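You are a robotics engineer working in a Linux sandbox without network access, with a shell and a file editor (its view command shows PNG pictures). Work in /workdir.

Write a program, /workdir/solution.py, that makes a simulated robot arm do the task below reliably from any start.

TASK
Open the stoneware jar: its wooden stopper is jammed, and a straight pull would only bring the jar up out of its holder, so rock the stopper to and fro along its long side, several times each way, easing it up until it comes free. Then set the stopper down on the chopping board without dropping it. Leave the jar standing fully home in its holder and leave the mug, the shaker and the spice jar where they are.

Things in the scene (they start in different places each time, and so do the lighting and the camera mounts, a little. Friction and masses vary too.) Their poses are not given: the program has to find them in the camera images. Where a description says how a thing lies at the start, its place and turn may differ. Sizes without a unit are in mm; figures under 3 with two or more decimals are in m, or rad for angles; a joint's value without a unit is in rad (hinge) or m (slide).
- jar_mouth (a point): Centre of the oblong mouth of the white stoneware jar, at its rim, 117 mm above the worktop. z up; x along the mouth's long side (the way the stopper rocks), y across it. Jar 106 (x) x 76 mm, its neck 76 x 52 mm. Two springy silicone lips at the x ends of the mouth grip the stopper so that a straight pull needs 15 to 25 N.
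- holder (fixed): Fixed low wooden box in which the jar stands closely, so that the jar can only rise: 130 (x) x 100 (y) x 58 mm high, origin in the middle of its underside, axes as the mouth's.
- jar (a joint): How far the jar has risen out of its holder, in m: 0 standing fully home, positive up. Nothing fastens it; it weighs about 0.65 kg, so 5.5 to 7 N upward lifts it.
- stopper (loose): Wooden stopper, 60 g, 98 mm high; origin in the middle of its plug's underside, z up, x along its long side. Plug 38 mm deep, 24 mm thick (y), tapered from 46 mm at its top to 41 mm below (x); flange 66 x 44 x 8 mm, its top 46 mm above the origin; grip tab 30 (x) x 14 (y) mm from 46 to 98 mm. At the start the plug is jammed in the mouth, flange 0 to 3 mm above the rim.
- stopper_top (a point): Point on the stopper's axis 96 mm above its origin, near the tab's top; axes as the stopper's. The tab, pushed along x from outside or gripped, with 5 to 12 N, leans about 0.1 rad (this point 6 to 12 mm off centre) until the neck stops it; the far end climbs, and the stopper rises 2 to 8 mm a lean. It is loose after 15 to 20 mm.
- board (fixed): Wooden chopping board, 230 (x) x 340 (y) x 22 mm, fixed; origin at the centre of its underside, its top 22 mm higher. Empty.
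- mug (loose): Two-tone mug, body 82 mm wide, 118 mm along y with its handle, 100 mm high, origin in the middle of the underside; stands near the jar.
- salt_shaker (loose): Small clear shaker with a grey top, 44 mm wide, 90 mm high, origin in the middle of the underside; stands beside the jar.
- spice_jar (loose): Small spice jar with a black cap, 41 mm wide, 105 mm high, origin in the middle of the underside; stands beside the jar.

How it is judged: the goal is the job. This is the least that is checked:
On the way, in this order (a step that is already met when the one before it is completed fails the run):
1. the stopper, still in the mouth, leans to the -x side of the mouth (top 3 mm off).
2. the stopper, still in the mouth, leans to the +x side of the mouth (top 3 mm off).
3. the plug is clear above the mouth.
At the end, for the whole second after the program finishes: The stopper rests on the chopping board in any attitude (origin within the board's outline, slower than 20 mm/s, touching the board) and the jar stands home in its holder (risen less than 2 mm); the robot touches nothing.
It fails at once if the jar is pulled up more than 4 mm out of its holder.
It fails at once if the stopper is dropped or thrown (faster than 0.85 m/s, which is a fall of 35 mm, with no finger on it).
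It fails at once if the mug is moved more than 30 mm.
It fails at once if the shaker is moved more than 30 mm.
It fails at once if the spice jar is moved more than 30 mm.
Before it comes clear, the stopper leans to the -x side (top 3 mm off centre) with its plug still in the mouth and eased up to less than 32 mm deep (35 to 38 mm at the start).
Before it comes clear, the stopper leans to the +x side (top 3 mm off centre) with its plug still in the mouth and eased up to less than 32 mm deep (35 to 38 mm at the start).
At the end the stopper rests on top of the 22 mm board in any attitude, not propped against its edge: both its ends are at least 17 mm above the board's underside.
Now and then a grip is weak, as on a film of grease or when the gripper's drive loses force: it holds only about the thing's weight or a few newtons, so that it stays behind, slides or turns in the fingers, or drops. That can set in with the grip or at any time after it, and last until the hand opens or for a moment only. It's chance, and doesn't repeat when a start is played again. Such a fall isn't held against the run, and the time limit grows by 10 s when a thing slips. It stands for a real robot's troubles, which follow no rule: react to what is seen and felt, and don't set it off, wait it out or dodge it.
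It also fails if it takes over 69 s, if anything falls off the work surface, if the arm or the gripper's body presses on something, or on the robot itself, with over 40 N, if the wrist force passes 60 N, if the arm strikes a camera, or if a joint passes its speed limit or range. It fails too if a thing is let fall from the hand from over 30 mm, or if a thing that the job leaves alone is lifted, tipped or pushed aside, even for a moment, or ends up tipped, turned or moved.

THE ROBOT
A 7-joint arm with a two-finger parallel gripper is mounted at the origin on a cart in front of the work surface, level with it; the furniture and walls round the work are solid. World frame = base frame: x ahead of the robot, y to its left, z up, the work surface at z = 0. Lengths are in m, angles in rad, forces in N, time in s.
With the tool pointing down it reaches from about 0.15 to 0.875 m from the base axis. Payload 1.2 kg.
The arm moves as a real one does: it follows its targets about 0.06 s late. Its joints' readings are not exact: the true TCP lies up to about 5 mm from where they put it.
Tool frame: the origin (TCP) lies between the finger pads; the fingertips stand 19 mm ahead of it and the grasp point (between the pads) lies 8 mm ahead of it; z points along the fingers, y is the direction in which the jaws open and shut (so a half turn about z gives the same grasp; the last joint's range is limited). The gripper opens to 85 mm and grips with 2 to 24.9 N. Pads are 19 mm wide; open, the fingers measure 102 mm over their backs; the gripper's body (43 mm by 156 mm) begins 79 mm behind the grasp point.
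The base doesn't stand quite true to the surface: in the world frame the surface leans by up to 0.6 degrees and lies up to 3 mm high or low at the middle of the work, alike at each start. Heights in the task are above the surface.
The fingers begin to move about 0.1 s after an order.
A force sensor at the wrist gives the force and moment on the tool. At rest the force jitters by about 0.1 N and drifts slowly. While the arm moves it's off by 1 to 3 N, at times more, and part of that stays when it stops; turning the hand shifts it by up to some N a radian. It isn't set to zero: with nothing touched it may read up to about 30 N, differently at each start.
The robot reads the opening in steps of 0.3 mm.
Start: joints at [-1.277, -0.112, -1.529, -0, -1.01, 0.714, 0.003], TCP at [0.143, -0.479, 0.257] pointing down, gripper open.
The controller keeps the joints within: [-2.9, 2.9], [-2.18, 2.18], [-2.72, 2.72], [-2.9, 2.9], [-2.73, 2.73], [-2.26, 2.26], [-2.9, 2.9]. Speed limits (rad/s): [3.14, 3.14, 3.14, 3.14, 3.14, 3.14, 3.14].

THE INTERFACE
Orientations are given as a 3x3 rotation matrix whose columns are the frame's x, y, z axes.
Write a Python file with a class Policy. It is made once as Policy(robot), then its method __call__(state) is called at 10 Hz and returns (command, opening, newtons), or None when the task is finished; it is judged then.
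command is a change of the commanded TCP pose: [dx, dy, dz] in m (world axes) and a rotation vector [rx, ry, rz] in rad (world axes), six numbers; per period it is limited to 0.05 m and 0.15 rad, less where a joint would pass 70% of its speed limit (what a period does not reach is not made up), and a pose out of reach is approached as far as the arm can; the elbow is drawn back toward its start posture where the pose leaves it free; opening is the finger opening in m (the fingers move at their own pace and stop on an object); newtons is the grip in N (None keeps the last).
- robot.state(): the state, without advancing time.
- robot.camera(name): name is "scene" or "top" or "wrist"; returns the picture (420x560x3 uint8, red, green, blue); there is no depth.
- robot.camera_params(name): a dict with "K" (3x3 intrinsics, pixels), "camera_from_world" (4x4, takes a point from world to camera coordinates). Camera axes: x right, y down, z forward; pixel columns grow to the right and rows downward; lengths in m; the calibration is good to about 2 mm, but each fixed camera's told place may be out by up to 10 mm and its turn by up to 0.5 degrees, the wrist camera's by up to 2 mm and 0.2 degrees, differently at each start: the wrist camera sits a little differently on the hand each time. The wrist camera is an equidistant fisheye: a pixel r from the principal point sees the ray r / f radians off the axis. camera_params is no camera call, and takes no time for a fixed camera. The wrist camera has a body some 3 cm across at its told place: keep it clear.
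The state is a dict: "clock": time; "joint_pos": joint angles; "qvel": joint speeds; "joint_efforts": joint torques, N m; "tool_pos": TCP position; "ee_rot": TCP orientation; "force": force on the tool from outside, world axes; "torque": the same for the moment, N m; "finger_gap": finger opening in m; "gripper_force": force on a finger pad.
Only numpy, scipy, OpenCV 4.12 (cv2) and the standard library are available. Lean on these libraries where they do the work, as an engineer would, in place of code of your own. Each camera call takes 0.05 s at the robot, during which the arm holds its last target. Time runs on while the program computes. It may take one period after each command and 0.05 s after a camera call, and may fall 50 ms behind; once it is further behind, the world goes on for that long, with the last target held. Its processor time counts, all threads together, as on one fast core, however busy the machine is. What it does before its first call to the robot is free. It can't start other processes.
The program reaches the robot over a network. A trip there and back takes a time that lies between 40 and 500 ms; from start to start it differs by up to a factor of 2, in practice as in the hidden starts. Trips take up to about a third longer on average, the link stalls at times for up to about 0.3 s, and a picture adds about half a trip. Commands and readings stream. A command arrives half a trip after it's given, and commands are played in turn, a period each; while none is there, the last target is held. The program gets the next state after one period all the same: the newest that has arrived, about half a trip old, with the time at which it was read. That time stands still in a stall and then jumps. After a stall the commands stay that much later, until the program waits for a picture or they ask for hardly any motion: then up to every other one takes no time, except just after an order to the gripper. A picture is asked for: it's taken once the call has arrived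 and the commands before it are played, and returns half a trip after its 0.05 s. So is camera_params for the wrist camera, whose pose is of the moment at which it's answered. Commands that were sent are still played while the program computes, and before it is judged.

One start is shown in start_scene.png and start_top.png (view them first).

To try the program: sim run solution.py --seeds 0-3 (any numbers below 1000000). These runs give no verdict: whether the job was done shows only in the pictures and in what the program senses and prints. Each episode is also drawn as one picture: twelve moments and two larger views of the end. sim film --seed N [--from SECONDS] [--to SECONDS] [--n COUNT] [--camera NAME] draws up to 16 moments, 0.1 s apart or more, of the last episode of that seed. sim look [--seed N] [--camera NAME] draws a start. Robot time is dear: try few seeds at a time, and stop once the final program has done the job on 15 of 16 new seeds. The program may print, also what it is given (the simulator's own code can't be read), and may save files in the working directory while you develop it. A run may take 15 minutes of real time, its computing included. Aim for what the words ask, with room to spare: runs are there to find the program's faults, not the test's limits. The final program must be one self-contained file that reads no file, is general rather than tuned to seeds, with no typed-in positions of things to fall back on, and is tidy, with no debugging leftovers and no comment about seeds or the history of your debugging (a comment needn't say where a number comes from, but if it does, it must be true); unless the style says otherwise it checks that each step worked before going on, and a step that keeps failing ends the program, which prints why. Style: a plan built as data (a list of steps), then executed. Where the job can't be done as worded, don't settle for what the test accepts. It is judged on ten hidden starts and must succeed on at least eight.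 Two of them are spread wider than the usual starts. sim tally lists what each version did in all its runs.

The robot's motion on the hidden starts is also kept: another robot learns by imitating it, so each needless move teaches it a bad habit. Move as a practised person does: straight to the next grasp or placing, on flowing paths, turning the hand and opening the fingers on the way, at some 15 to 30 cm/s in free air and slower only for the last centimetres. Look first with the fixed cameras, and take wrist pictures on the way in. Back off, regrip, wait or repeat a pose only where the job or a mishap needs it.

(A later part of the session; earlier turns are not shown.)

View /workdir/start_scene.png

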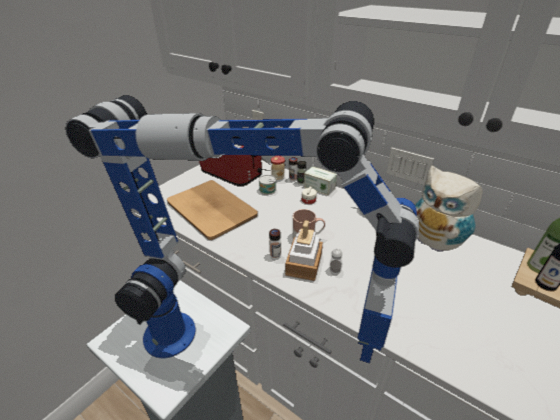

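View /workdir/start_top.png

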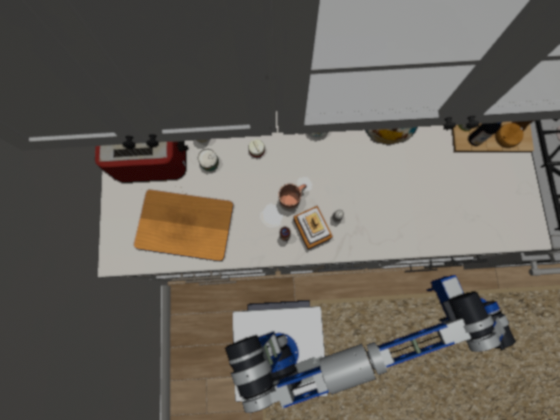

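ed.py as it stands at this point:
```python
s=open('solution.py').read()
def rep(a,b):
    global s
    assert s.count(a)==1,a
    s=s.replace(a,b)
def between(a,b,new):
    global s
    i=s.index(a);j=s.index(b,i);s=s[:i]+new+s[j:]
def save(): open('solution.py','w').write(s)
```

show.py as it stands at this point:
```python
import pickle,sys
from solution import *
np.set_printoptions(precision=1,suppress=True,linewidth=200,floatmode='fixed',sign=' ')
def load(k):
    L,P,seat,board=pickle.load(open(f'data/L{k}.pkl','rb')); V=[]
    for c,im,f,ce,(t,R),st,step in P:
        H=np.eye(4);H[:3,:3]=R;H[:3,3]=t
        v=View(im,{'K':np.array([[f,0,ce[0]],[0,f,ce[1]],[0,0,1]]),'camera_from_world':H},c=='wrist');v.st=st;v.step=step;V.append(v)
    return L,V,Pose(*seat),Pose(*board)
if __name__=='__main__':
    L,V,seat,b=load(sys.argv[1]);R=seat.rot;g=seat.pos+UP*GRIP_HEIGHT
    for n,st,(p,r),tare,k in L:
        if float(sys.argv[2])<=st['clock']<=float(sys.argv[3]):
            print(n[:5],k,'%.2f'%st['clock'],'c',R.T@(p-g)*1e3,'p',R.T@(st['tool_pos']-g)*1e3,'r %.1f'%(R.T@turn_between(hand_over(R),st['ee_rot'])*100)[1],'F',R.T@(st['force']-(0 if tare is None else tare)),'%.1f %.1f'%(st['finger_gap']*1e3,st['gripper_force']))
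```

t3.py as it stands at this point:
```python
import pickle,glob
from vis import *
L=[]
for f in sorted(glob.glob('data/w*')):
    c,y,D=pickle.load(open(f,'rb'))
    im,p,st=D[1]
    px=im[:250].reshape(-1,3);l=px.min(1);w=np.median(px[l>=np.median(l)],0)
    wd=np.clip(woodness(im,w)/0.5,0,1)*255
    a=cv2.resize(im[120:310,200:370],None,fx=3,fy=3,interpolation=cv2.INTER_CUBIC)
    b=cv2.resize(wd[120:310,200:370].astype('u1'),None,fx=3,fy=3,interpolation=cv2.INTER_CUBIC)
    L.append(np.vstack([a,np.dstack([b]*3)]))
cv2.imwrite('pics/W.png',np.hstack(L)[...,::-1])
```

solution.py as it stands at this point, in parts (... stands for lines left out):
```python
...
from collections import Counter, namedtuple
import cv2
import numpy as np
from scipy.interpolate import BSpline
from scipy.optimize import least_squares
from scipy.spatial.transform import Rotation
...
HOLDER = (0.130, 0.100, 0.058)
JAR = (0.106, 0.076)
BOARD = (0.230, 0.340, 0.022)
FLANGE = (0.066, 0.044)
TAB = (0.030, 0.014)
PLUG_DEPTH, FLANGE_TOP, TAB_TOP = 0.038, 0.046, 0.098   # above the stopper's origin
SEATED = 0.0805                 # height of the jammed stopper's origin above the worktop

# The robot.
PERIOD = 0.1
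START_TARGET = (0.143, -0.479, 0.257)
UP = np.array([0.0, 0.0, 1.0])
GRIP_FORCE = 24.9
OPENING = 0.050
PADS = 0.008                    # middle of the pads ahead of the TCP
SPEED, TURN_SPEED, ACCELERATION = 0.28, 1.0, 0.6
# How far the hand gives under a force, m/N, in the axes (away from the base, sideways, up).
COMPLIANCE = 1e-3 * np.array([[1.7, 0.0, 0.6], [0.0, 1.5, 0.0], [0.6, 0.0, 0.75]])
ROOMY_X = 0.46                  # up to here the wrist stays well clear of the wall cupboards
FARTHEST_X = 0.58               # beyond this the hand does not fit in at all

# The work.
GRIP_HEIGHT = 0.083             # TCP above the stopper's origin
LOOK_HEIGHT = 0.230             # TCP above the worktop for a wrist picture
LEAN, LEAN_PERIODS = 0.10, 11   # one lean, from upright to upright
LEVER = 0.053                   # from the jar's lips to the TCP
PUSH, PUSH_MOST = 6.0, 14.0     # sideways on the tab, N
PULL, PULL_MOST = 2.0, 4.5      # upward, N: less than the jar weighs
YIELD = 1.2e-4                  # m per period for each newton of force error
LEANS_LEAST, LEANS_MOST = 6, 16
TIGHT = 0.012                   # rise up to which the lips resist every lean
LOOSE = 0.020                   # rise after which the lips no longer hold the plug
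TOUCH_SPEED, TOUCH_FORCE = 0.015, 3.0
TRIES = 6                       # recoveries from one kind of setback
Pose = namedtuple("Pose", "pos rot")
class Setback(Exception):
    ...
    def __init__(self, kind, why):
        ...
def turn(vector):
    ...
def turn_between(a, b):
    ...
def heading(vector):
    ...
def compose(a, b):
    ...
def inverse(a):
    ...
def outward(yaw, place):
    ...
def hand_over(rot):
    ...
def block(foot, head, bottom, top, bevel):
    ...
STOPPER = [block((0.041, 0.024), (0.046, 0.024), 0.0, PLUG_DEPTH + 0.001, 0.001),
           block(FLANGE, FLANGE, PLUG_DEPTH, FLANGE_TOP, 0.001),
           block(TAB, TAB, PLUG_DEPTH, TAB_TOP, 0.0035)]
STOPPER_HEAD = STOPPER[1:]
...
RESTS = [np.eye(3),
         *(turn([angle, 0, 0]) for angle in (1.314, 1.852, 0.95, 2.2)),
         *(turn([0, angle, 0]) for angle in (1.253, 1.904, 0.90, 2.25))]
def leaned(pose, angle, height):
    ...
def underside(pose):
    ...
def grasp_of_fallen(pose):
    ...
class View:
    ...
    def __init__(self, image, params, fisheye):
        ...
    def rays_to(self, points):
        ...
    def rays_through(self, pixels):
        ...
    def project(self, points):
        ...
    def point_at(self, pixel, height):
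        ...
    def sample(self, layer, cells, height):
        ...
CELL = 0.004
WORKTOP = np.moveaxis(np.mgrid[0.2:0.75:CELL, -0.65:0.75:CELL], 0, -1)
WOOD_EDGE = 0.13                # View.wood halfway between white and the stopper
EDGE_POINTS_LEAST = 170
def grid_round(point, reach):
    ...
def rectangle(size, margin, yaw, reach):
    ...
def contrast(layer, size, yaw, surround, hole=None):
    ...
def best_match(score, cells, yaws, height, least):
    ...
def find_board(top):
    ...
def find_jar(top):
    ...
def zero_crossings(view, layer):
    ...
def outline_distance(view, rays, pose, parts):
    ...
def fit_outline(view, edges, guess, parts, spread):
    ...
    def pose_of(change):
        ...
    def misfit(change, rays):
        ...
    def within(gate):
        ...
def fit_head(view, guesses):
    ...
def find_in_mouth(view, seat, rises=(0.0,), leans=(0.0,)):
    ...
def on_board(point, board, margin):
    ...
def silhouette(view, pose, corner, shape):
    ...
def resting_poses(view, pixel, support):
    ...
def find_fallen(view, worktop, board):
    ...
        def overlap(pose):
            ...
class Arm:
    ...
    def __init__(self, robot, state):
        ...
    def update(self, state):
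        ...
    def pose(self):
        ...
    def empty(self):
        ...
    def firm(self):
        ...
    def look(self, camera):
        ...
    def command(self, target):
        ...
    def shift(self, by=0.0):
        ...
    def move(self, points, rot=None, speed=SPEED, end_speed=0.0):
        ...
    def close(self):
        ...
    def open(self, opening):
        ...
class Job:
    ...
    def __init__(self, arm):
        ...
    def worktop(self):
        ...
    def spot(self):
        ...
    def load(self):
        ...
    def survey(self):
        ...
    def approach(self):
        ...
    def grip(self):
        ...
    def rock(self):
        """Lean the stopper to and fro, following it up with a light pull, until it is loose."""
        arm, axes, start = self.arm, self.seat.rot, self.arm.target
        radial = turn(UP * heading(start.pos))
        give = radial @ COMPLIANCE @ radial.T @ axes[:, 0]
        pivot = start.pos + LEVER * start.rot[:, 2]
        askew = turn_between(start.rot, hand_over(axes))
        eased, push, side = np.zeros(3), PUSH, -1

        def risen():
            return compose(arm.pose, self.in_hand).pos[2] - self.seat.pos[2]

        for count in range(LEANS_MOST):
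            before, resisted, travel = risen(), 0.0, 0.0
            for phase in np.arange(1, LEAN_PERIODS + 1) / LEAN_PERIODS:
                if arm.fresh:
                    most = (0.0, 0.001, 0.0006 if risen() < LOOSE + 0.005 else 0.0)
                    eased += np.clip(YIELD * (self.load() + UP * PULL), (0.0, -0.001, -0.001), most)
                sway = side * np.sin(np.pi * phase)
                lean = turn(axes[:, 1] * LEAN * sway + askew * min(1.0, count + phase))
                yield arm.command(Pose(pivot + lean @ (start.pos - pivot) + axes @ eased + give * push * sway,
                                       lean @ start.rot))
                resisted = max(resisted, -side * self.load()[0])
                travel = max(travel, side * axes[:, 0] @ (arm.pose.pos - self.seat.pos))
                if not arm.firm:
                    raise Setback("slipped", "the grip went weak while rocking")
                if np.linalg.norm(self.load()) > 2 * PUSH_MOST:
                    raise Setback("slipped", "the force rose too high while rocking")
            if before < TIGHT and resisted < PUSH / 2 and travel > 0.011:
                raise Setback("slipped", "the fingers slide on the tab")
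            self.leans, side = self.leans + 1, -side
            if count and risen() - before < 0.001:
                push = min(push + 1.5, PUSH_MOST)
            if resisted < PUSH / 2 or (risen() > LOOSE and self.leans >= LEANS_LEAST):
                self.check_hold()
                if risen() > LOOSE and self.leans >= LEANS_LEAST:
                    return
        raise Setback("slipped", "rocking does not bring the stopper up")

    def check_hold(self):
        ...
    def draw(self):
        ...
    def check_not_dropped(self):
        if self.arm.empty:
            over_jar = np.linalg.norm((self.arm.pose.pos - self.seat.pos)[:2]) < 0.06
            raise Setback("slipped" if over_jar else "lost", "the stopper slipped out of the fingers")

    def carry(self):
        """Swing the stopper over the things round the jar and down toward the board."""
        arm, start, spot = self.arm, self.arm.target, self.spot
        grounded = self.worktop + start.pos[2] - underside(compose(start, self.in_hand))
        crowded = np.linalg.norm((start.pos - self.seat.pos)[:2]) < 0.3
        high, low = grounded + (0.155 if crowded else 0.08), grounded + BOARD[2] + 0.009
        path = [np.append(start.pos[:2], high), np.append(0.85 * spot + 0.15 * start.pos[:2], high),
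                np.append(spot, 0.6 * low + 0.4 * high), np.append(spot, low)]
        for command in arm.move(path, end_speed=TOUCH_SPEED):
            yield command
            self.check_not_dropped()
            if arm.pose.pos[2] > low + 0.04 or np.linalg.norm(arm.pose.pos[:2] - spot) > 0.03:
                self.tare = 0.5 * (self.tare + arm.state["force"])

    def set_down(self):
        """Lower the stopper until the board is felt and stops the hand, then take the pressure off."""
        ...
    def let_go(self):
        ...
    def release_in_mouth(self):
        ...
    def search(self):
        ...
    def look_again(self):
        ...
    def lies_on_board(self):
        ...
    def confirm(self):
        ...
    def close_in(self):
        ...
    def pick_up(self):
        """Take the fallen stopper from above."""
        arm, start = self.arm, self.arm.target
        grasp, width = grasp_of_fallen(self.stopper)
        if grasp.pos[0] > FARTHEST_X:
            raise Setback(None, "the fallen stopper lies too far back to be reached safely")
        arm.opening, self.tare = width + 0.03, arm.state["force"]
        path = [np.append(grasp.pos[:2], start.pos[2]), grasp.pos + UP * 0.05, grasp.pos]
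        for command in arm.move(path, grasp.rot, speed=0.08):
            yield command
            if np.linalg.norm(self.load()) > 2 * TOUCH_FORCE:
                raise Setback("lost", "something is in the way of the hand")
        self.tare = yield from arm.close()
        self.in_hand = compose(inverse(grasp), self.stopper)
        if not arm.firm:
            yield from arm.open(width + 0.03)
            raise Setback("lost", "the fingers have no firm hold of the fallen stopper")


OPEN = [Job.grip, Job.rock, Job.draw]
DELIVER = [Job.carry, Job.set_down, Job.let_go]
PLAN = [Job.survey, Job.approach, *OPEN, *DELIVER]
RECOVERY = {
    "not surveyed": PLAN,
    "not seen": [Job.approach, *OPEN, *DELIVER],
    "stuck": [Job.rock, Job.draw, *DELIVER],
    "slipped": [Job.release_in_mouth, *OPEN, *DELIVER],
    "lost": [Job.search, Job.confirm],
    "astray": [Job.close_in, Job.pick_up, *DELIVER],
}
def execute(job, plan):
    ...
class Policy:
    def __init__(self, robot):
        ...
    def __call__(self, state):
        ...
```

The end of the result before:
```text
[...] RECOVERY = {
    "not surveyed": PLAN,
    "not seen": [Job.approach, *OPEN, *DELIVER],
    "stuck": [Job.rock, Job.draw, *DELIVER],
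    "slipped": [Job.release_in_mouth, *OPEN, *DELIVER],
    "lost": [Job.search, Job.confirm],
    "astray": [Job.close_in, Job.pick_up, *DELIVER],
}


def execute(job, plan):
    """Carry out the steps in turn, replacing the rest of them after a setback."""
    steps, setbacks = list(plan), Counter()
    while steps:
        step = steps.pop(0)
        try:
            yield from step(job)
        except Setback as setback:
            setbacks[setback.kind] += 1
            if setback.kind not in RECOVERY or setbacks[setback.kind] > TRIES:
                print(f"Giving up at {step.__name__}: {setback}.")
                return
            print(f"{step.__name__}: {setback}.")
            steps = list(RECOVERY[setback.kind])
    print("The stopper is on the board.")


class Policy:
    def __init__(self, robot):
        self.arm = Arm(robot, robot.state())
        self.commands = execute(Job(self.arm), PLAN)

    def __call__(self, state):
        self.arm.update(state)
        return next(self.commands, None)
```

```bash
cd /workdir; python3 - <<'E'
from ed import *
rep("# beyond this the hand does not fit in at all","# the hand is sent no nearer to them than this")
rep("START_TARGET = (0.143, -0.479, 0.257)","START_TARGET = (0.143, -0.479, 0.257)   # commanded TCP at the start; commands add to it")
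rep("before, resisted, travel = risen(), 0.0, 0.0","before, resisted = risen(), 0.0")
rep('''                travel = max(travel, side * axes[:, 0] @ (arm.pose.pos - self.seat.pos))
''','''                travel = side * axes[:, 0] @ (arm.pose.pos - self.seat.pos)
                if risen() < TIGHT and travel > (0.011 if resisted < PUSH / 2 else 0.013):
                    raise Setback("slipped", "the fingers slide further than the stopper can lean")
''')
rep('''            if before < TIGHT and resisted < PUSH / 2 and travel > 0.011:
                raise Setback("slipped", "the fingers slide on the tab")
''','')
rep("self.seat.pos)[:2]) < 0.06","self.seat.pos)[:2]) < 0.12")
rep('''                self.tare = 0.5 * (self.tare + arm.state["force"])
''','''                self.tare = 0.5 * (self.tare + arm.state["force"])
            elif self.load()[2] > 2 * TOUCH_FORCE:
                return
''')
rep('''        if grasp.pos[0] > FARTHEST_X:
            raise Setback(None, "the fallen stopper lies too far back to be reached safely")''','''        if grasp.pos[0] > FARTHEST_X or np.linalg.norm((grasp.pos - self.seat.pos)[:2]) < 0.10:
            raise Setback(None, "there is no room for the hand where the stopper has fallen")''')
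save()
E
cat solution.py dev_tail.py > dev.py; sim run dev.py --seeds 20-23
```

```text
seed 20: ran (22.51 s, 0.49 s of it while the program computed)
  peaks (forces smoothed over 0.04 s; joint_speed as a share of its limit): {'wrist_N': 11.18, 'joint_speed': 0.22}
  printed:
      fit [ 398.3 -194.6   78.8] yaw 2.1 lean 1.1 deg 297
    rock: the grip went weak while rocking.
      fit [ 401.1 -194.8   80.2] yaw 2.3 lean -2.8 deg 280
      fit [ 401.1 -194.8   80.2] yaw 2.3 lean -2.8 deg 280
      fit [ 401.1 -194.8   80.2] yaw 2.3 lean -2.8 deg 280
      fit [ 401.1 -194.8   80.3] yaw 2.3 lean -2.8 deg 280
      fit [ 404.2 -196.5  102.7] yaw 2.6 lean 1.3 deg 202
      fit [ 401.8 -196.5  103.2] yaw 2.5 lean 3.1 deg 288
      fit [ 401.7 -196.5  103.2] yaw 2.5 lean 3.2 deg 287
    The stopper is on the board.
    log 590 seat [ 399.2 -194.6   78.8] board [ 480.0  314.0   22.0] hand in stopper [-0.7  1.7 80.6]
     rise [  1.5   2.5   7.3   9.2  13.7  15.4  22.4] 
     x    [-4.8 -6.1  3.9 -5.7  4.5 -5.9 14.2] 
     Fx   [ 8.6  8.6 -7.6  6.2 -7.2  5.9 -5.2] 
     Fz-  [-1.7 -2.5 -3.1 -3.6 -3.6 -4.0 -2.9]
      draw Fz [-1.5 -0.0 -0.5 -2.2 -1.8 -0.1 -1.5 -1.4 -0.5]
      set_down Fz [-0.0 -0.0  0.2  0.2 -0.4  0.0  2.9  7.8]
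      let_go Fz [11.1 10.9  7.3  1.2  0.9  0.5 -0.6 -0.6 -0.1  0.8  1.3]
seed 21: ran (17.69 s, 0.33 s of it while the program computed)
  peaks (forces smoothed over 0.04 s; joint_speed as a share of its limit): {'wrist_N': 10.36, 'joint_speed': 0.23}
  printed:
      fit [ 409.1 -133.2   80.1] yaw -28.0 lean 1.1 deg 284
      fit [ 409.2 -132.6  103.1] yaw -27.7 lean 4.4 deg 257
      fit [ 409.2 -132.6  103.1] yaw -27.7 lean 4.4 deg 257
      fit [ 408.7 -132.3  103.3] yaw -27.7 lean 5.3 deg 257
    The stopper is on the board.
    log 248 seat [ 409.9 -133.6   80.1] board [ 472.0  326.0   22.0] hand in stopper [  0.1   1.6  81.6]
     rise [  1.9   6.0   8.0  12.0  13.6  21.7] 
     x    [-5.7  2.8 -7.0  3.4 -7.8 12.7] 
     Fx   [ 8.4 -7.1  6.2 -7.2  4.1 -4.5] 
     Fz-  [-1.4 -4.2 -4.2 -4.7 -5.6 -2.7]
      draw Fz [-1.4  0.3 -1.2 -1.7 -1.2 -0.3 -0.8 -1.4 -0.8]
      set_down Fz [-0.8 -0.5  0.0 -0.3 -0.0  0.1 -0.4  2.3  6.4]
      let_go Fz [ 9.5 10.4  9.3  0.3  0.7  0.6 -0.1 -0.8  0.2 -0.2 -0.2]
seed 22: ran (18.32 s, 0.34 s of it while the program computed)
  peaks (forces smoothed over 0.04 s; joint_speed as a share of its limit): {'wrist_N': 17.05, 'joint_speed': 0.23}
  printed:
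      fit [ 388.8 -254.4   81.1] yaw 11.1 lean -0.1 deg 298
      fit [ 387.6 -254.2  103.6] yaw 12.0 lean 5.4 deg 285
      fit [ 387.6 -254.2  103.6] yaw 12.0 lean 5.4 deg 286
      fit [ 387.3 -254.3  103.7] yaw 12.0 lean 5.8 deg 291
    The stopper is on the board.
    log 6504 seat [ 388.8 -254.4   81.1] board [ 492.0  182.0   22.0] hand in stopper [  0.2   1.8  81.0]
     rise [  1.2   6.1   9.0  12.4  13.7  20.4] 
     x    [-5.6  4.3 -6.2  5.7 -6.8 15.0] 
     Fx   [ 8.0 -9.2  6.0 -7.2  6.0 -5.3] 
     Fz-  [-1.0 -0.4 -3.5 -4.0 -4.5 -2.5]
      draw Fz [-0.9  0.2  1.5  0.4 -0.1 -1.5 -0.6 -2.5 -0.2]
      set_down Fz [-1.7 -1.0 -0.5 -0.6 -0.3 -0.3 -0.7 -0.4 -0.2 -0.2  2.8  7.7]
      let_go Fz [11.4 14.3 17.0  6.8 -0.1  0.2  0.2 -0.1 -0.2 -0.7 -0.8 -0.6  1.3]
seed 23: ran (18.14 s, 0.42 s of it while the program computed)
  peaks (forces smoothed over 0.04 s; joint_speed as a share of its limit): {'wrist_N': 13.46, 'joint_speed': 0.26}
  printed:
      fit [ 414.4 -276.1   81.9] yaw -26.3 lean 1.0 deg 303
      fit [ 414.2 -275.2  103.3] yaw -26.0 lean 5.9 deg 266
      fit [ 414.2 -275.2  103.3] yaw -26.0 lean 5.9 deg 266
      fit [ 414.1 -275.2  103.3] yaw -26.0 lean 6.0 deg 266
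    The stopper is on the board.
    log 8733 seat [ 415.1 -276.4   81.9] board [ 444.0  194.0   22.0] hand in stopper [-1.2  1.8 82.3]
     rise [  1.6   6.1   8.1  12.5  14.5  20.4] 
     x    [-5.4  3.5 -7.9  3.4 -8.4 11.9] 
     Fx   [ 7.4 -6.8  5.5 -7.3  3.4 -4.6] 
     Fz-  [-0.3 -2.1 -4.1 -1.2 -4.7 -7.4]
      draw Fz [-1.3  0.8  1.0  0.8 -0.4 -0.7 -0.5 -0.8 -1.4 -1.1]
      set_down Fz [-1.0  0.0  0.7 -0.3  0.4  0.4  0.4  0.4  0.4  4.6  8.9]
      let_go Fz [11.5 14.0  8.1  2.2  1.0  0.8  0.9  0.0 -0.3  0.2  0.7  0.1]
seed 20 drawn, picture: /workdir/pics/film_40_20.png
seed 21 drawn, picture: /workdir/pics/film_40_21.png
seed 22 drawn, picture: /workdir/pics/film_40_22.png
seed 23 drawn, picture: /workdir/pics/film_40_23.png
4 run
```

```bash
cd /workdir; python3 show.py 8733 7.8 11.5; cat > t8.py <<'E'
from show import *
import glob
A=[]
for f in sorted(glob.glob('data/L*')):
    L,V,seat,b=load(f[6:-4]);rk=[l for l in L if l[0]=='rock']
    F=np.array([(l[1]['force']-l[3])[2] for l in rk]);z=np.array([l[1]['tool_pos'][2] for l in rk])*1e3
    best=run=0
    for i in range(1,len(F)):
        run=run+z[i]-z[i-1] if min(F[i],F[i-1])<-5 else 0;best=max(best,run)
    print(f,'%.1f N, lift<=%.1f mm'%(F.min(),best))
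    if [l[4] for l in rk][:66]==sorted(list(range(6))*11):A.append(F[:66])
print(np.mean(A,0).reshape(6,11));print(np.std(A,0).reshape(6,11))
E
python3 t8.py
```

```text
rock 3 7.84 c [ 11.7   2.3  16.0] p [  1.2   1.6  11.6] r 12.0 F [-6.5  0.0  2.6] 13.8 24.9
rock 3 7.97 c [  8.4   2.4  15.9] p [  2.3   1.6  12.1] r 13.6 F [-7.3  0.3  2.6] 13.8 24.9
rock 3 8.05 c [  4.4   2.4  15.4] p [  2.4   1.6  12.2] r 13.8 F [-6.9  0.0  1.3] 13.8 24.9
rock 3 8.17 c [  0.0   2.5  14.5] p [  3.4   1.7  12.5] r 13.0 F [-5.6  0.1 -1.2] 13.8 24.9
rock 4 8.27 c [-4.4  2.5 13.5] p [  3.4   1.7  12.5] r 11.1 F [-3.6 -0.3 -1.8] 13.8 24.9
rock 4 8.36 c [-8.4  2.5 12.2] p [  3.5   1.8  12.4] r 8.4 F [-3.5 -0.3 -4.5] 13.8 24.9
rock 4 8.47 c [-11.7   2.5  11.1] p [  2.3   1.9  12.8] r 4.6 F [-1.9 -0.3 -4.7] 13.8 24.9
rock 4 8.57 c [-14.1   2.5  10.2] p [-0.2  1.9 13.3] r 0.9 F [-0.6 -0.4 -3.7] 13.8 24.9
rock 4 8.68 c [-15.3   2.5   9.8] p [-2.4  2.0 13.8] r -2.6 F [ 0.6  0.1 -2.7] 13.8 24.9
rock 4 8.76 c [-15.3   2.4  10.0] p [-4.2  2.0 14.1] r -5.3 F [ 1.3 -0.7 -0.5] 13.8 24.9
rock 4 8.86 c [-14.1   2.3  10.7] p [-6.0  2.1 14.2] r -8.2 F [ 0.7 -0.4  0.9] 13.8 24.9
rock 4 8.97 c [-11.7   2.2  11.7] p [-7.7  2.1 14.4] r -10.6 F [ 3.4 -1.0  1.8] 13.8 24.9
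rock 4 9.05 c [-8.4  2.1 13.2] p [-8.3  2.1 14.5] r -11.5 F [ 2.9 -0.6  3.4] 13.8 24.9
rock 4 9.17 c [-4.4  2.0 14.8] p [-8.4  2.0 14.6] r -11.2 F [ 2.8 -0.6  5.4] 13.8 24.9
rock 4 9.27 c [-0.0  1.9 16.4] p [-7.5  2.0 14.5] r -9.6 F [ 3.1 -0.1  4.0] 13.8 24.9
rock 5 9.36 c [  4.4   1.8  18.0] p [-6.9  1.9 14.5] r -7.0 F [ 2.1 -0.4  3.6] 13.8 24.9
rock 5 9.47 c [  8.4   1.7  19.1] p [-4.5  1.9 14.3] r -3.3 F [ 2.3 -0.7  0.2] 13.8 24.9
rock 5 9.55 c [ 11.7   1.6  20.1] p [-3.5  1.9 14.2] r -0.6 F [ 2.3 -0.6  0.1] 13.8 24.9
rock 5 9.67 c [ 14.1   1.6  20.8] p [-1.2  1.9 14.8] r 3.6 F [ 0.4 -0.1 -0.3] 13.8 24.9
rock 5 9.75 c [ 15.3   1.6  21.3] p [  0.6   1.9  15.3] r 6.3 F [-0.2 -0.1  0.1] 13.8 24.9
rock 5 9.88 c [ 15.3   1.5  21.4] p [  3.2   1.8  16.4] r 9.8 F [-1.6 -0.7 -1.1] 13.8 24.9
rock 5 9.97 c [ 14.1   1.5  21.2] p [  4.8   1.8  17.0] r 11.7 F [-4.6  0.1 -1.6] 13.8 24.9
rock 5 10.07 c [ 11.7   1.5  20.5] p [  8.3   1.8  18.0] r 11.9 F [-3.9  0.1 -3.4] 13.8 24.9
rock 5 10.15 c [  8.4   1.6  19.4] p [  9.2   1.8  18.3] r 11.8 F [-4.4  0.1 -5.5] 13.8 24.9
rock 5 10.27 c [  4.4   1.6  17.9] p [ 11.3   1.8  19.0] r 10.7 F [-4.4 -0.1 -7.4] 13.8 24.9
rock 5 10.38 c [-0.0  1.7 16.7] p [ 11.9   2.0  20.4] r 8.3 F [-4.4  0.0 -3.7] 13.8 24.9
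draw 6 10.47 c [  0.5   1.7  18.0] p [ 12.0   2.2  22.2] r 5.3 F [-2.5  0.4 -1.3] 13.8 24.9
draw 6 11.17 c [  1.6   1.7  19.3] p [  5.9   2.7  20.3] r -1.8 F [ 3.0 -0.1  0.8] 13.8 24.9
draw 6 11.25 c [  2.8   1.7  20.6] p [  5.4   2.7  18.6] r -2.3 F [ 3.4  0.0  1.0] 13.8 24.9
draw 6 11.37 c [  3.9   1.7  21.9] p [  2.9   2.7  18.5] r -5.9 F [ 2.8  0.2  0.8] 13.8 24.9
draw 6 11.47 c [  4.6   1.8  23.2] p [  0.7   2.7  18.8] r -9.4 F [ 2.0  0.4 -0.4] 13.8 24.9
data/L1136.pkl -3.8 N, lift<=0.0 mm
data/L140.pkl -6.2 N, lift<=0.0 mm
data/L1556.pkl -3.7 N, lift<=0.0 mm
data/L21.pkl -4.5 N, lift<=0.0 mm
data/L248.pkl -5.6 N, lift<=0.0 mm
data/L358.pkl -4.6 N, lift<=0.0 mm
data/L372.pkl -5.4 N, lift<=0.2 mm
data/L4119.pkl -5.6 N, lift<=0.5 mm
data/L4393.pkl -4.4 N, lift<=0.0 mm
data/L4561.pkl -4.7 N, lift<=0.0 mm
data/L516.pkl -5.2 N, lift<=0.3 mm
data/L5394.pkl -4.3 N, lift<=0.0 mm
data/L582.pkl -7.8 N, lift<=1.4 mm
data/L5852.pkl -4.7 N, lift<=0.0 mm
data/L590.pkl -4.0 N, lift<=0.0 mm
data/L6100.pkl -4.0 N, lift<=0.0 mm
data/L6364.pkl -3.6 N, lift<=0.0 mm
data/L6504.pkl -4.5 N, lift<=0.0 mm
data/L8733.pkl -7.4 N, lift<=2.4 mm
[[ 1.1  1.4  3.2  2.1  1.5  1.0  0.1 -0.9  0.7  1.0  0.9]
 [ 0.3 -0.1  0.4  0.5  1.0  1.0  0.9  0.6 -1.6 -2.2 -2.0]
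 [-3.7 -3.2 -0.8  0.0  1.3  1.7  2.1  2.3  3.5  3.3  2.7]
 [ 2.4  2.0  1.3  1.3  1.5  1.7  1.5  1.1 -0.5 -1.9 -2.6]
 [-3.4 -3.5 -2.2 -0.8  0.4  1.3  2.2  2.3  3.3  3.4  2.5]
 [ 1.8  1.0  0.8  0.3  0.2 -0.1  0.2 -0.8 -1.7 -2.8 -2.2]]
[[ 0.8  0.8  1.6  1.4  1.1  0.8  0.9  0.7  1.0  0.9  0.8]
 [ 1.0  1.3  1.5  1.4  1.3  1.2  1.0  1.0  1.8  1.6  1.6]
 [ 2.0  1.5  2.5  1.9  1.9  1.5  1.0  1.6  1.2  1.6  1.3]
 [ 1.5  1.8  1.0  1.0  0.7  0.9  0.9  0.9  1.3  1.3  1.1]
 [ 1.5  1.4  1.2  1.1  1.3  0.8  1.0  1.0  1.1  1.6  1.9]
 [ 2.2  2.0  1.5  1.0  0.8  1.0  1.3  1.5  1.4  1.4  1.0]]
```

```bash
cd /workdir; python3 - <<'E'
from ed import *
rep('''                yield arm.command(Pose(pivot + lean @ (start.pos - pivot) + axes @ eased + give * push * sway,
                                       lean @ start.rot))
''','''                strain = give * push * sway + UP * UNBEND * side * min(0.0, np.sin(2 * np.pi * phase))
                yield arm.command(Pose(pivot + lean @ (start.pos - pivot) + axes @ eased + strain,
                                       lean @ start.rot))
''')
rep("ROOMY_X = 0.46 ","UNBEND = 0.002                  # how far the hand would rise as an outward push is let off\nROOMY_X = 0.46 ")
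save()
E
mv data/L* old/; cat solution.py dev_tail.py > dev.py; sim run dev.py --seeds 23-26 | grep -vE "  fit|Fz \["; python3 t8.py
```

```text
seed 23: ran (19.87 s, 0.42 s of it while the program computed)
  peaks (forces smoothed over 0.04 s; joint_speed as a share of its limit): {'wrist_N': 8.78, 'joint_speed': 0.22}
  printed:
    The stopper is on the board.
    log 8733 seat [ 415.1 -276.2   81.8] board [ 444.0  194.0   22.0] hand in stopper [-2.0  1.8 81.6]
     rise [  1.8   5.3   7.8  11.2  13.4  18.0  19.1  25.0] 
     x    [ -5.8   4.1  -7.1   3.5  -8.4   9.5 -11.8  13.5] 
     Fx   [ 7.8 -7.0  6.8 -7.4  6.7 -5.3  5.8 -3.8] 
     Fz-  [-2.2 -0.3 -3.4 -1.9 -3.6 -0.6 -1.5 -1.9]
seed 24: ran (20.24 s, 0.37 s of it while the program computed)
  peaks (forces smoothed over 0.04 s; joint_speed as a share of its limit): {'wrist_N': 12.63, 'joint_speed': 0.23}
  printed:
    The stopper is on the board.
    log 3108 seat [ 408.1 -302.9   81.1] board [ 452.0  238.0   22.0] hand in stopper [ 0.3 -0.1 80.9]
     rise [  1.7   5.2   7.9  11.0  14.0  15.2  16.9  20.8] 
     x    [-5.3  2.9 -6.4  3.5 -6.8  8.1 -9.0 15.5] 
     Fx   [ 8.3 -8.7  6.5 -8.8  7.4 -5.8  5.8 -5.0] 
     Fz-  [-2.7 -0.1 -4.8 -1.9 -3.9 -2.5 -3.0 -1.7]
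seed 25: ran (18.79 s, 0.38 s of it while the program computed)
  peaks (forces smoothed over 0.04 s; joint_speed as a share of its limit): {'wrist_N': 10.17, 'joint_speed': 0.2}
  printed:
    The stopper is on the board.
    log 4944 seat [ 387.1 -248.1   82.3] board [ 476.0  214.0   22.0] hand in stopper [-0.0  0.4 80.8]
     rise [  1.6   5.3   7.5  11.3  14.0  17.6  19.7] 
     x    [-5.8  2.6 -7.3  4.5 -7.2  7.8 -6.8] 
     Fx   [ 8.0 -7.2  6.1 -7.8  6.2 -5.2  6.0] 
     Fz-  [-2.3 -0.5 -4.2 -0.8 -2.9 -3.2 -1.6]
seed 26: ran (19.36 s, 0.38 s of it while the program computed)
  peaks (forces smoothed over 0.04 s; joint_speed as a share of its limit): {'wrist_N': 10.93, 'joint_speed': 0.21}
  printed:
    The stopper is on the board.
    log 3633 seat [ 411.0 -270.8   80.7] board [ 460.0  366.0   22.0] hand in stopper [  0.1   1.1  80.7]
     rise [  1.5   6.1   9.2  11.9  15.3  18.2  21.2] 
     x    [ -5.9   4.4  -6.1   5.3  -8.1  12.1 -11.8] 
     Fx   [ 8.8 -8.0  7.4 -7.6  6.3 -4.9  5.3] 
     Fz-  [-2.5 -1.4 -3.4  1.0 -3.1 -1.4 -1.0]
seed 23 drawn, picture: /workdir/pics/film_44_23.png
seed 24 drawn, picture: /workdir/pics/film_44_24.png
seed 25 drawn, picture: /workdir/pics/film_44_25.png
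seed 26 drawn, picture: /workdir/pics/film_44_26.png
4 run
data/L3108.pkl -4.8 N, lift<=0.0 mm
data/L3633.pkl -3.4 N, lift<=0.0 mm
data/L4944.pkl -4.2 N, lift<=0.0 mm
data/L8733.pkl -3.6 N, lift<=0.0 mm
[[ 0.4  0.6  3.0  2.9  2.1  1.4  0.1 -1.7 -1.7 -2.4 -1.5]
 [-0.6  1.3  1.5  2.4  1.9  2.0  1.7  2.0  0.7  1.3  0.3]
 [-2.2 -3.7 -3.7 -1.9 -0.7 -0.3  0.7 -0.6 -0.5 -1.9 -1.6]
 [-0.7  0.7  1.4  3.2  2.7  4.1  3.9  3.7  2.7  2.2  1.5]
 [-0.9 -3.2 -2.7 -1.3 -0.6  0.7  1.0  0.2 -0.1 -0.6 -0.5]
 [-0.8 -0.1 -0.8 -0.4 -0.1  0.5  0.7  0.7  0.0  0.5  0.4]]
[[ 0.8  0.5  1.3  0.5  0.4  0.5  0.2  0.5  0.7  0.1  0.3]
 [ 0.5  0.4  0.5  0.7  0.9  0.7  0.6  0.4  0.2  0.4  0.6]
 [ 0.2  0.7  0.9  0.8  0.8  0.4  0.8  1.1  1.4  0.9  0.5]
 [ 1.3  1.7  0.6  0.8  2.5  1.4  1.1  0.4  1.3  0.6  0.9]
 [ 1.0  0.5  0.8  0.3  1.0  0.8  0.7  1.1  1.3  1.8  1.8]
 [ 1.4  0.7  1.7  1.6  1.2  1.5  1.2  0.9  0.3  0.6  0.3]]
```

```bash
cd /workdir; cat > ends.py <<'E'
import cv2,numpy as np,glob,sys,os
I=[]
for s in range(int(sys.argv[1]),int(sys.argv[2])+1):
    im=cv2.resize(cv2.imread(max(glob.glob('pics/film_*_%d.png'%s),key=os.path.getmtime))[675:],None,fx=.75,fy=.75,interpolation=cv2.INTER_AREA)
    cv2.putText(im,str(s),(10,330),0,1,(0,255,0),2);I.append(im)
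cv2.imwrite('pics/W.png',np.vstack([np.hstack(I[i:i+2]) for i in range(0,len(I),2)]))
E
sim run solution.py --seeds 5000-5007 | grep -v drawn; python3 ends.py 5000 5007
```

View /workdir/pics/W.png

```text
seed 5000: ran (19.6 s, 0.39 s of it while the program computed)
  peaks (forces smoothed over 0.04 s; joint_speed as a share of its limit): {'wrist_N': 10.16, 'joint_speed': 0.21}
  printed:
    The stopper is on the board.
seed 5001: ran (20.37 s, 0.37 s of it while the program computed)
  peaks (forces smoothed over 0.04 s; joint_speed as a share of its limit): {'wrist_N': 8.99, 'joint_speed': 0.21}
  printed:
    The stopper is on the board.
seed 5002: ran (18.7 s, 0.42 s of it while the program computed)
  peaks (forces smoothed over 0.04 s; joint_speed as a share of its limit): {'wrist_N': 9.72, 'joint_speed': 0.22}
  printed:
    The stopper is on the board.
seed 5003: ran (20.17 s, 0.33 s of it while the program computed)
  peaks (forces smoothed over 0.04 s; joint_speed as a share of its limit): {'wrist_N': 12.32, 'joint_speed': 0.21}
  printed:
    The stopper is on the board.
seed 5004: ran (18.42 s, 0.31 s of it while the program computed)
  peaks (forces smoothed over 0.04 s; joint_speed as a share of its limit): {'wrist_N': 9.81, 'joint_speed': 0.24}
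  printed:
    The stopper is on the board.
seed 5005: ran (20.28 s, 0.37 s of it while the program computed)
  peaks (forces smoothed over 0.04 s; joint_speed as a share of its limit): {'wrist_N': 9.53, 'joint_speed': 0.33}
  printed:
    The stopper is on the board.
seed 5006: ran (26.11 s, 0.47 s of it while the program computed)
  peaks (forces smoothed over 0.04 s; joint_speed as a share of its limit): {'wrist_N': 9.41, 'joint_speed': 0.22}
  printed:
    rock: the fingers slide further than the stopper can lean.
    The stopper is on the board.
seed 5007: ran (26.16 s, 0.47 s of it while the program computed)
  peaks (forces smoothed over 0.04 s; joint_speed as a share of its limit): {'wrist_N': 10.19, 'joint_speed': 0.19}
  printed:
    rock: the grip went weak while rocking.
    The stopper is on the board.
8 run
```

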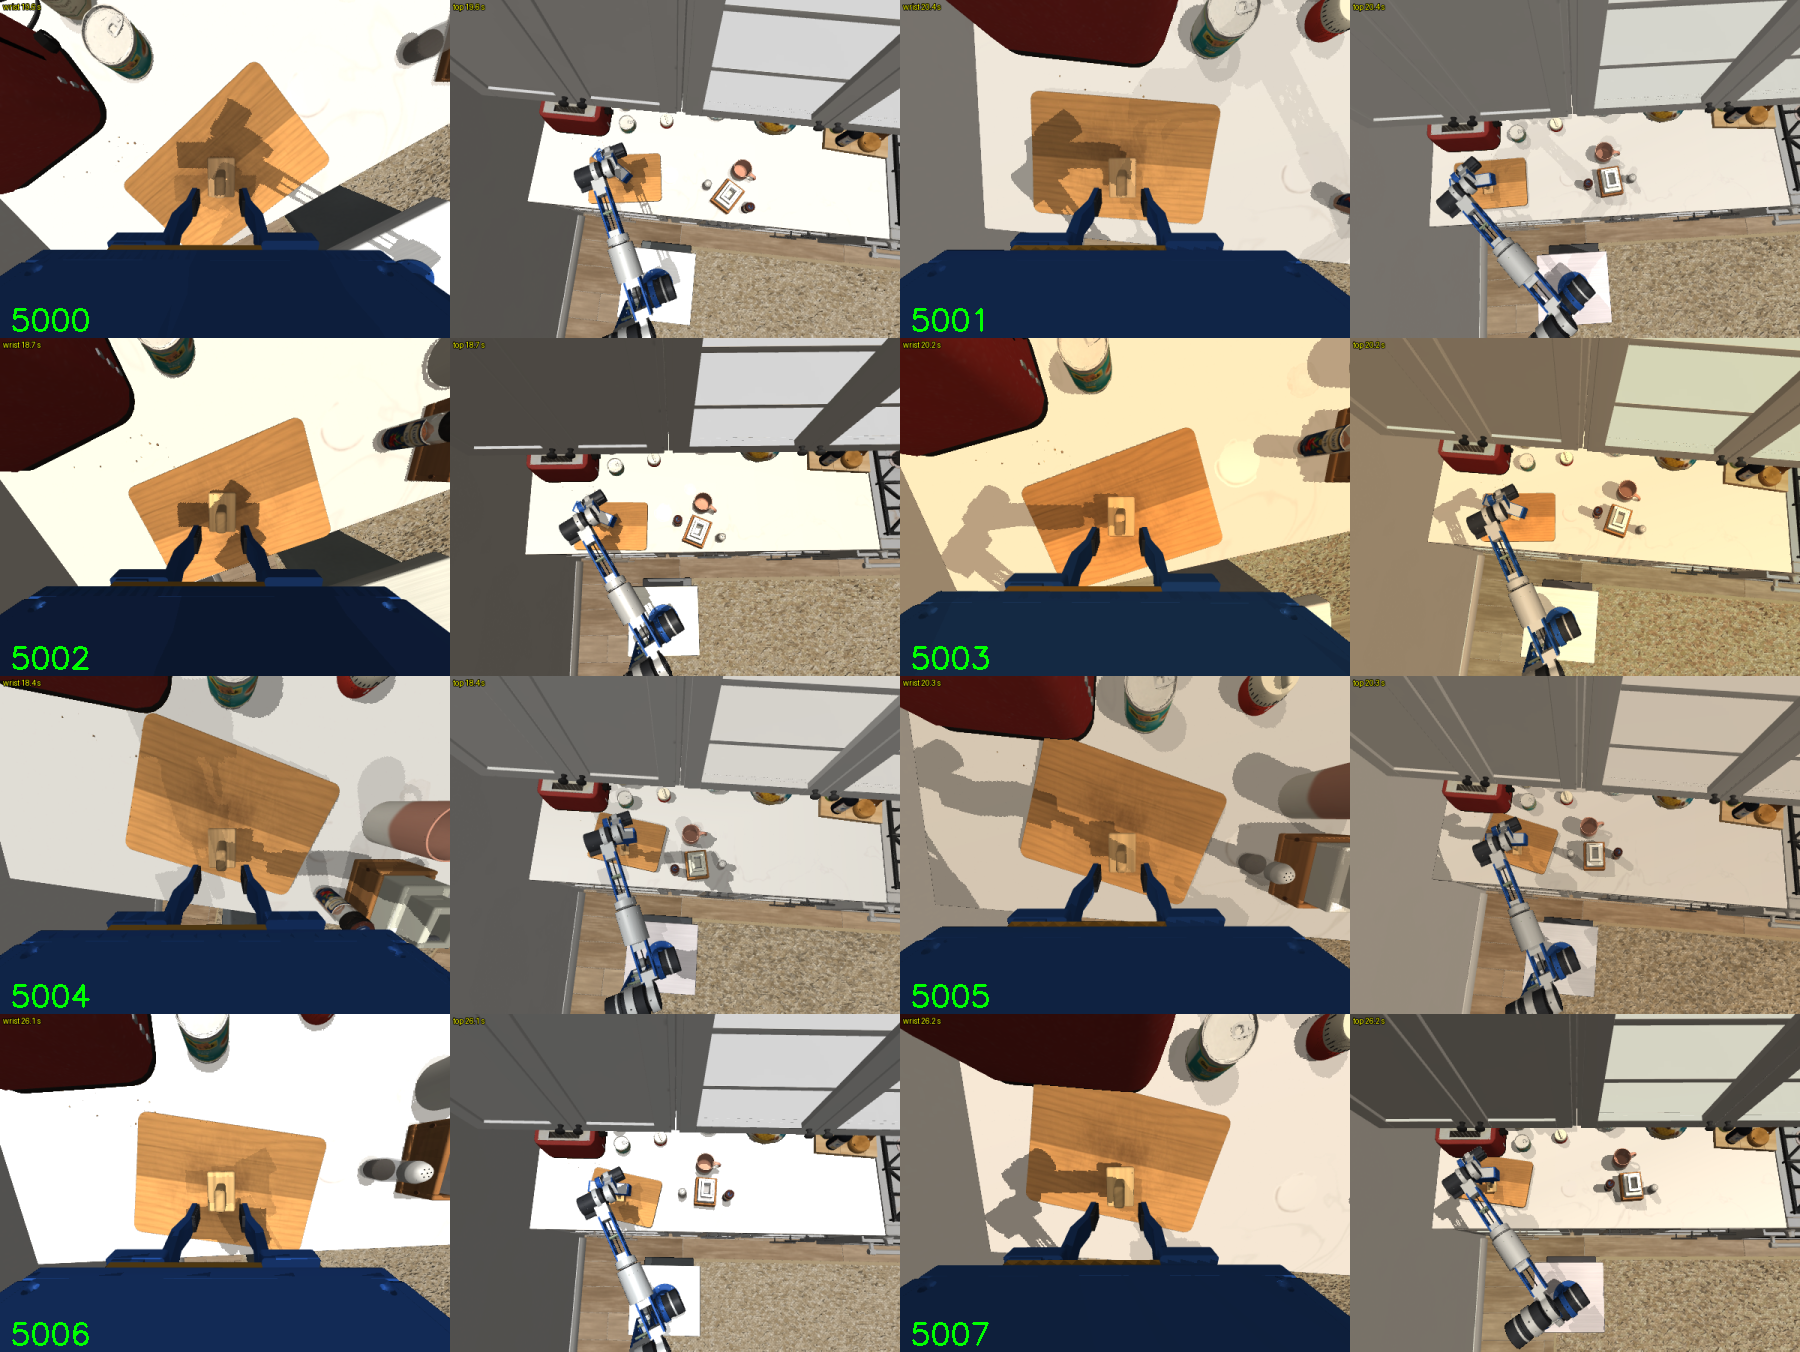

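```bash
cd /workdir; sim run solution.py --seeds 5008-5015 | grep -v drawn; python3 ends.py 5008 5015; p=$(sim film --seed 5006 --from 3.8 --to 8.3 --n 16 --camera wrist | awk '{print $2}'); cp $p pics/F.png; sim tally | tail -8
```

View /workdir/pics/W.png

View /workdir/pics/F.png

```text
seed 5008: ran (25.34 s, 0.46 s of it while the program computed)
  peaks (forces smoothed over 0.04 s; joint_speed as a share of its limit): {'wrist_N': 10.51, 'joint_speed': 0.18}
  printed:
    rock: the grip went weak while rocking.
    The stopper is on the board.
seed 5009: ran (19.97 s, 0.36 s of it while the program computed)
  peaks (forces smoothed over 0.04 s; joint_speed as a share of its limit): {'wrist_N': 10.3, 'joint_speed': 0.23}
  printed:
    The stopper is on the board.
seed 5010: ran (19.83 s, 0.38 s of it while the program computed)
  peaks (forces smoothed over 0.04 s; joint_speed as a share of its limit): {'wrist_N': 9.07, 'joint_speed': 0.27}
  printed:
    The stopper is on the board.
seed 5011: ran (19.41 s, 0.38 s of it while the program computed)
  peaks (forces smoothed over 0.04 s; joint_speed as a share of its limit): {'wrist_N': 9.6, 'joint_speed': 0.22}
  printed:
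    The stopper is on the board.
seed 5012: ran (20.75 s, 0.37 s of it while the program computed)
  peaks (forces smoothed over 0.04 s; joint_speed as a share of its limit): {'wrist_N': 13.11, 'joint_speed': 0.22}
  printed:
    The stopper is on the board.
seed 5013: ran (19.03 s, 0.42 s of it while the program computed)
  peaks (forces smoothed over 0.04 s; joint_speed as a share of its limit): {'wrist_N': 9.4, 'joint_speed': 0.21}
  printed:
    The stopper is on the board.
seed 5014: ran (20.77 s, 0.38 s of it while the program computed)
  peaks (forces smoothed over 0.04 s; joint_speed as a share of its limit): {'wrist_N': 12.04, 'joint_speed': 0.28}
  printed:
    The stopper is on the board.
seed 5015: ran (19.82 s, 0.34 s of it while the program computed)
  peaks (forces smoothed over 0.04 s; joint_speed as a share of its limit): {'wrist_N': 8.79, 'joint_speed': 0.21}
  printed:
    The stopper is on the board.
8 run
version 7, dev.py: 5 runs, on seeds 10-14; peak wrist force 15 N, highest fall 106 mm, largest shift of a thing to be left alone 0 mm
version 8, dev.py: 1 runs, on seeds 15; peak wrist force 15 N, highest fall 2 mm, largest shift of a thing to be left alone 0 mm
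version 9, dev.py: 1 runs, on seeds 16; peak wrist force 12 N, highest fall 0 mm, largest shift of a thing to be left alone 0 mm
version 10, dev.py: 1 runs, on seeds 17; peak wrist force 17 N, highest fall 4 mm, largest shift of a thing to be left alone 0 mm
version 11, dev.py: 1 runs, on seeds 18; peak wrist force 13 N, highest fall 0 mm, largest shift of a thing to be left alone 0 mm
version 12, dev.py: 4 runs, on seeds 20-23; peak wrist force 17 N, highest fall 0 mm, largest shift of a thing to be left alone 0 mm
version 13, dev.py: 4 runs, on seeds 23-26; peak wrist force 13 N, highest fall 0 mm, largest shift of a thing to be left alone 0 mm
version 14, solution.py as it stands: 16 runs, on seeds 5000-5015; peak wrist force 13 N, highest fall 0 mm, largest shift of a thing to be left alone 0 mm
```

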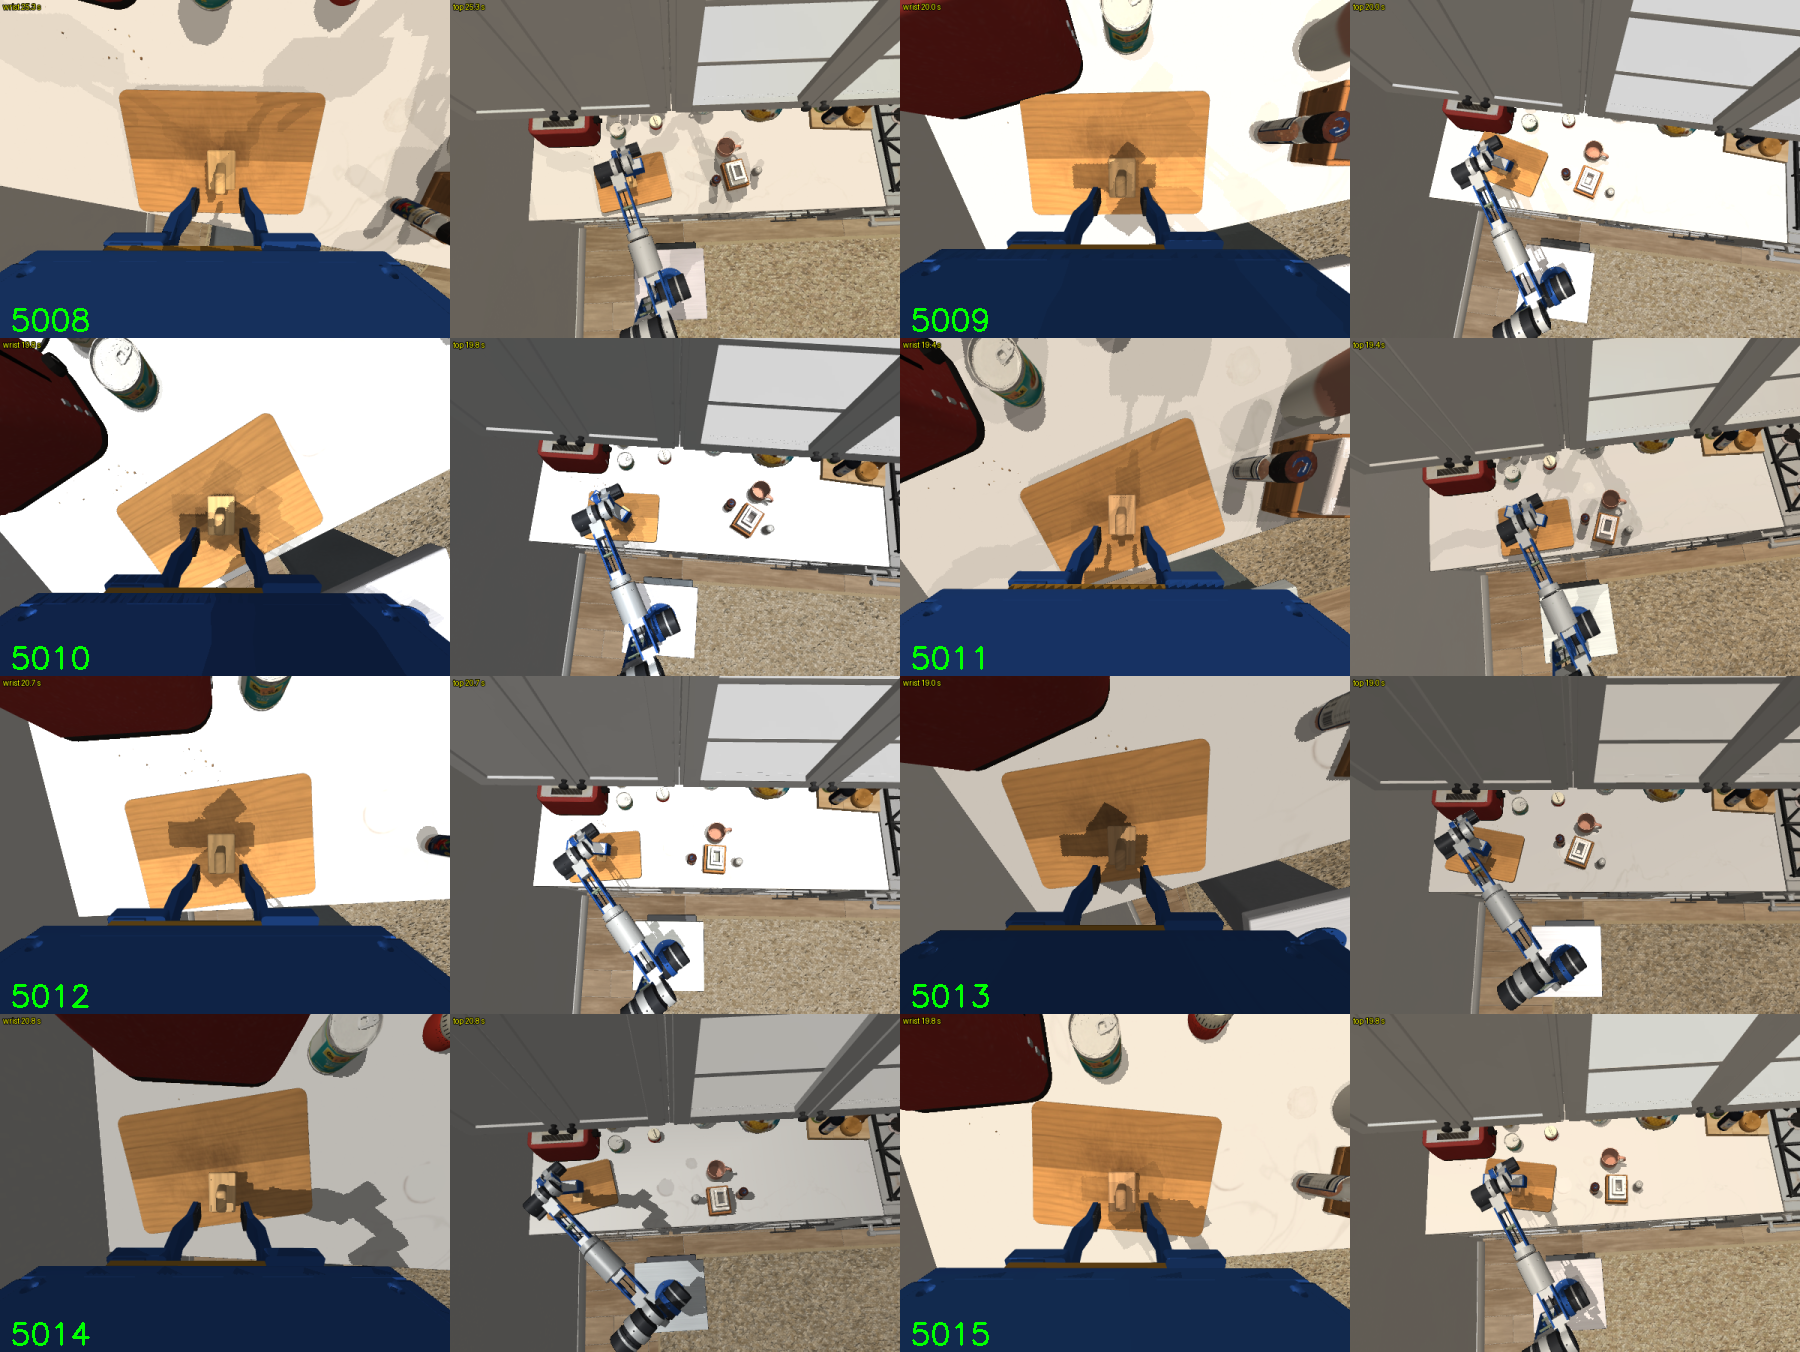

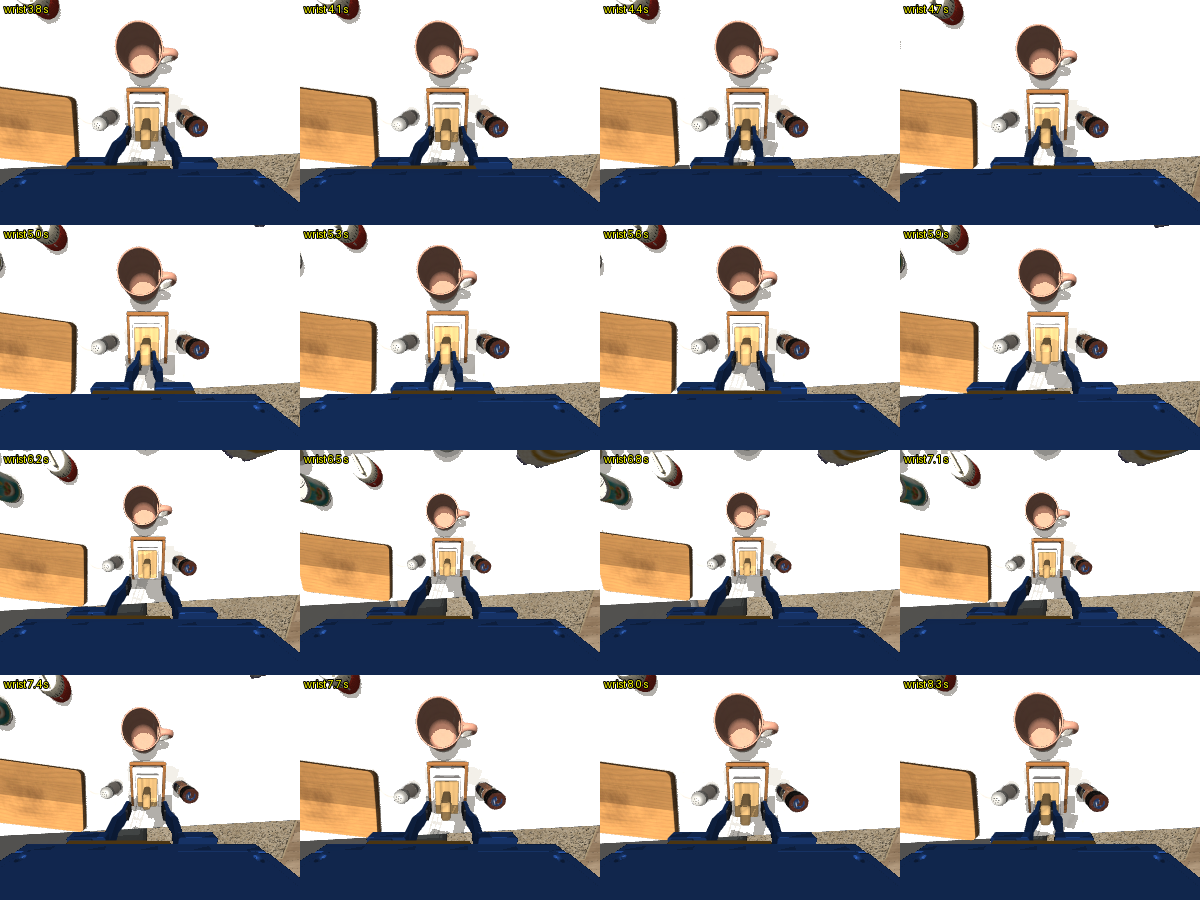

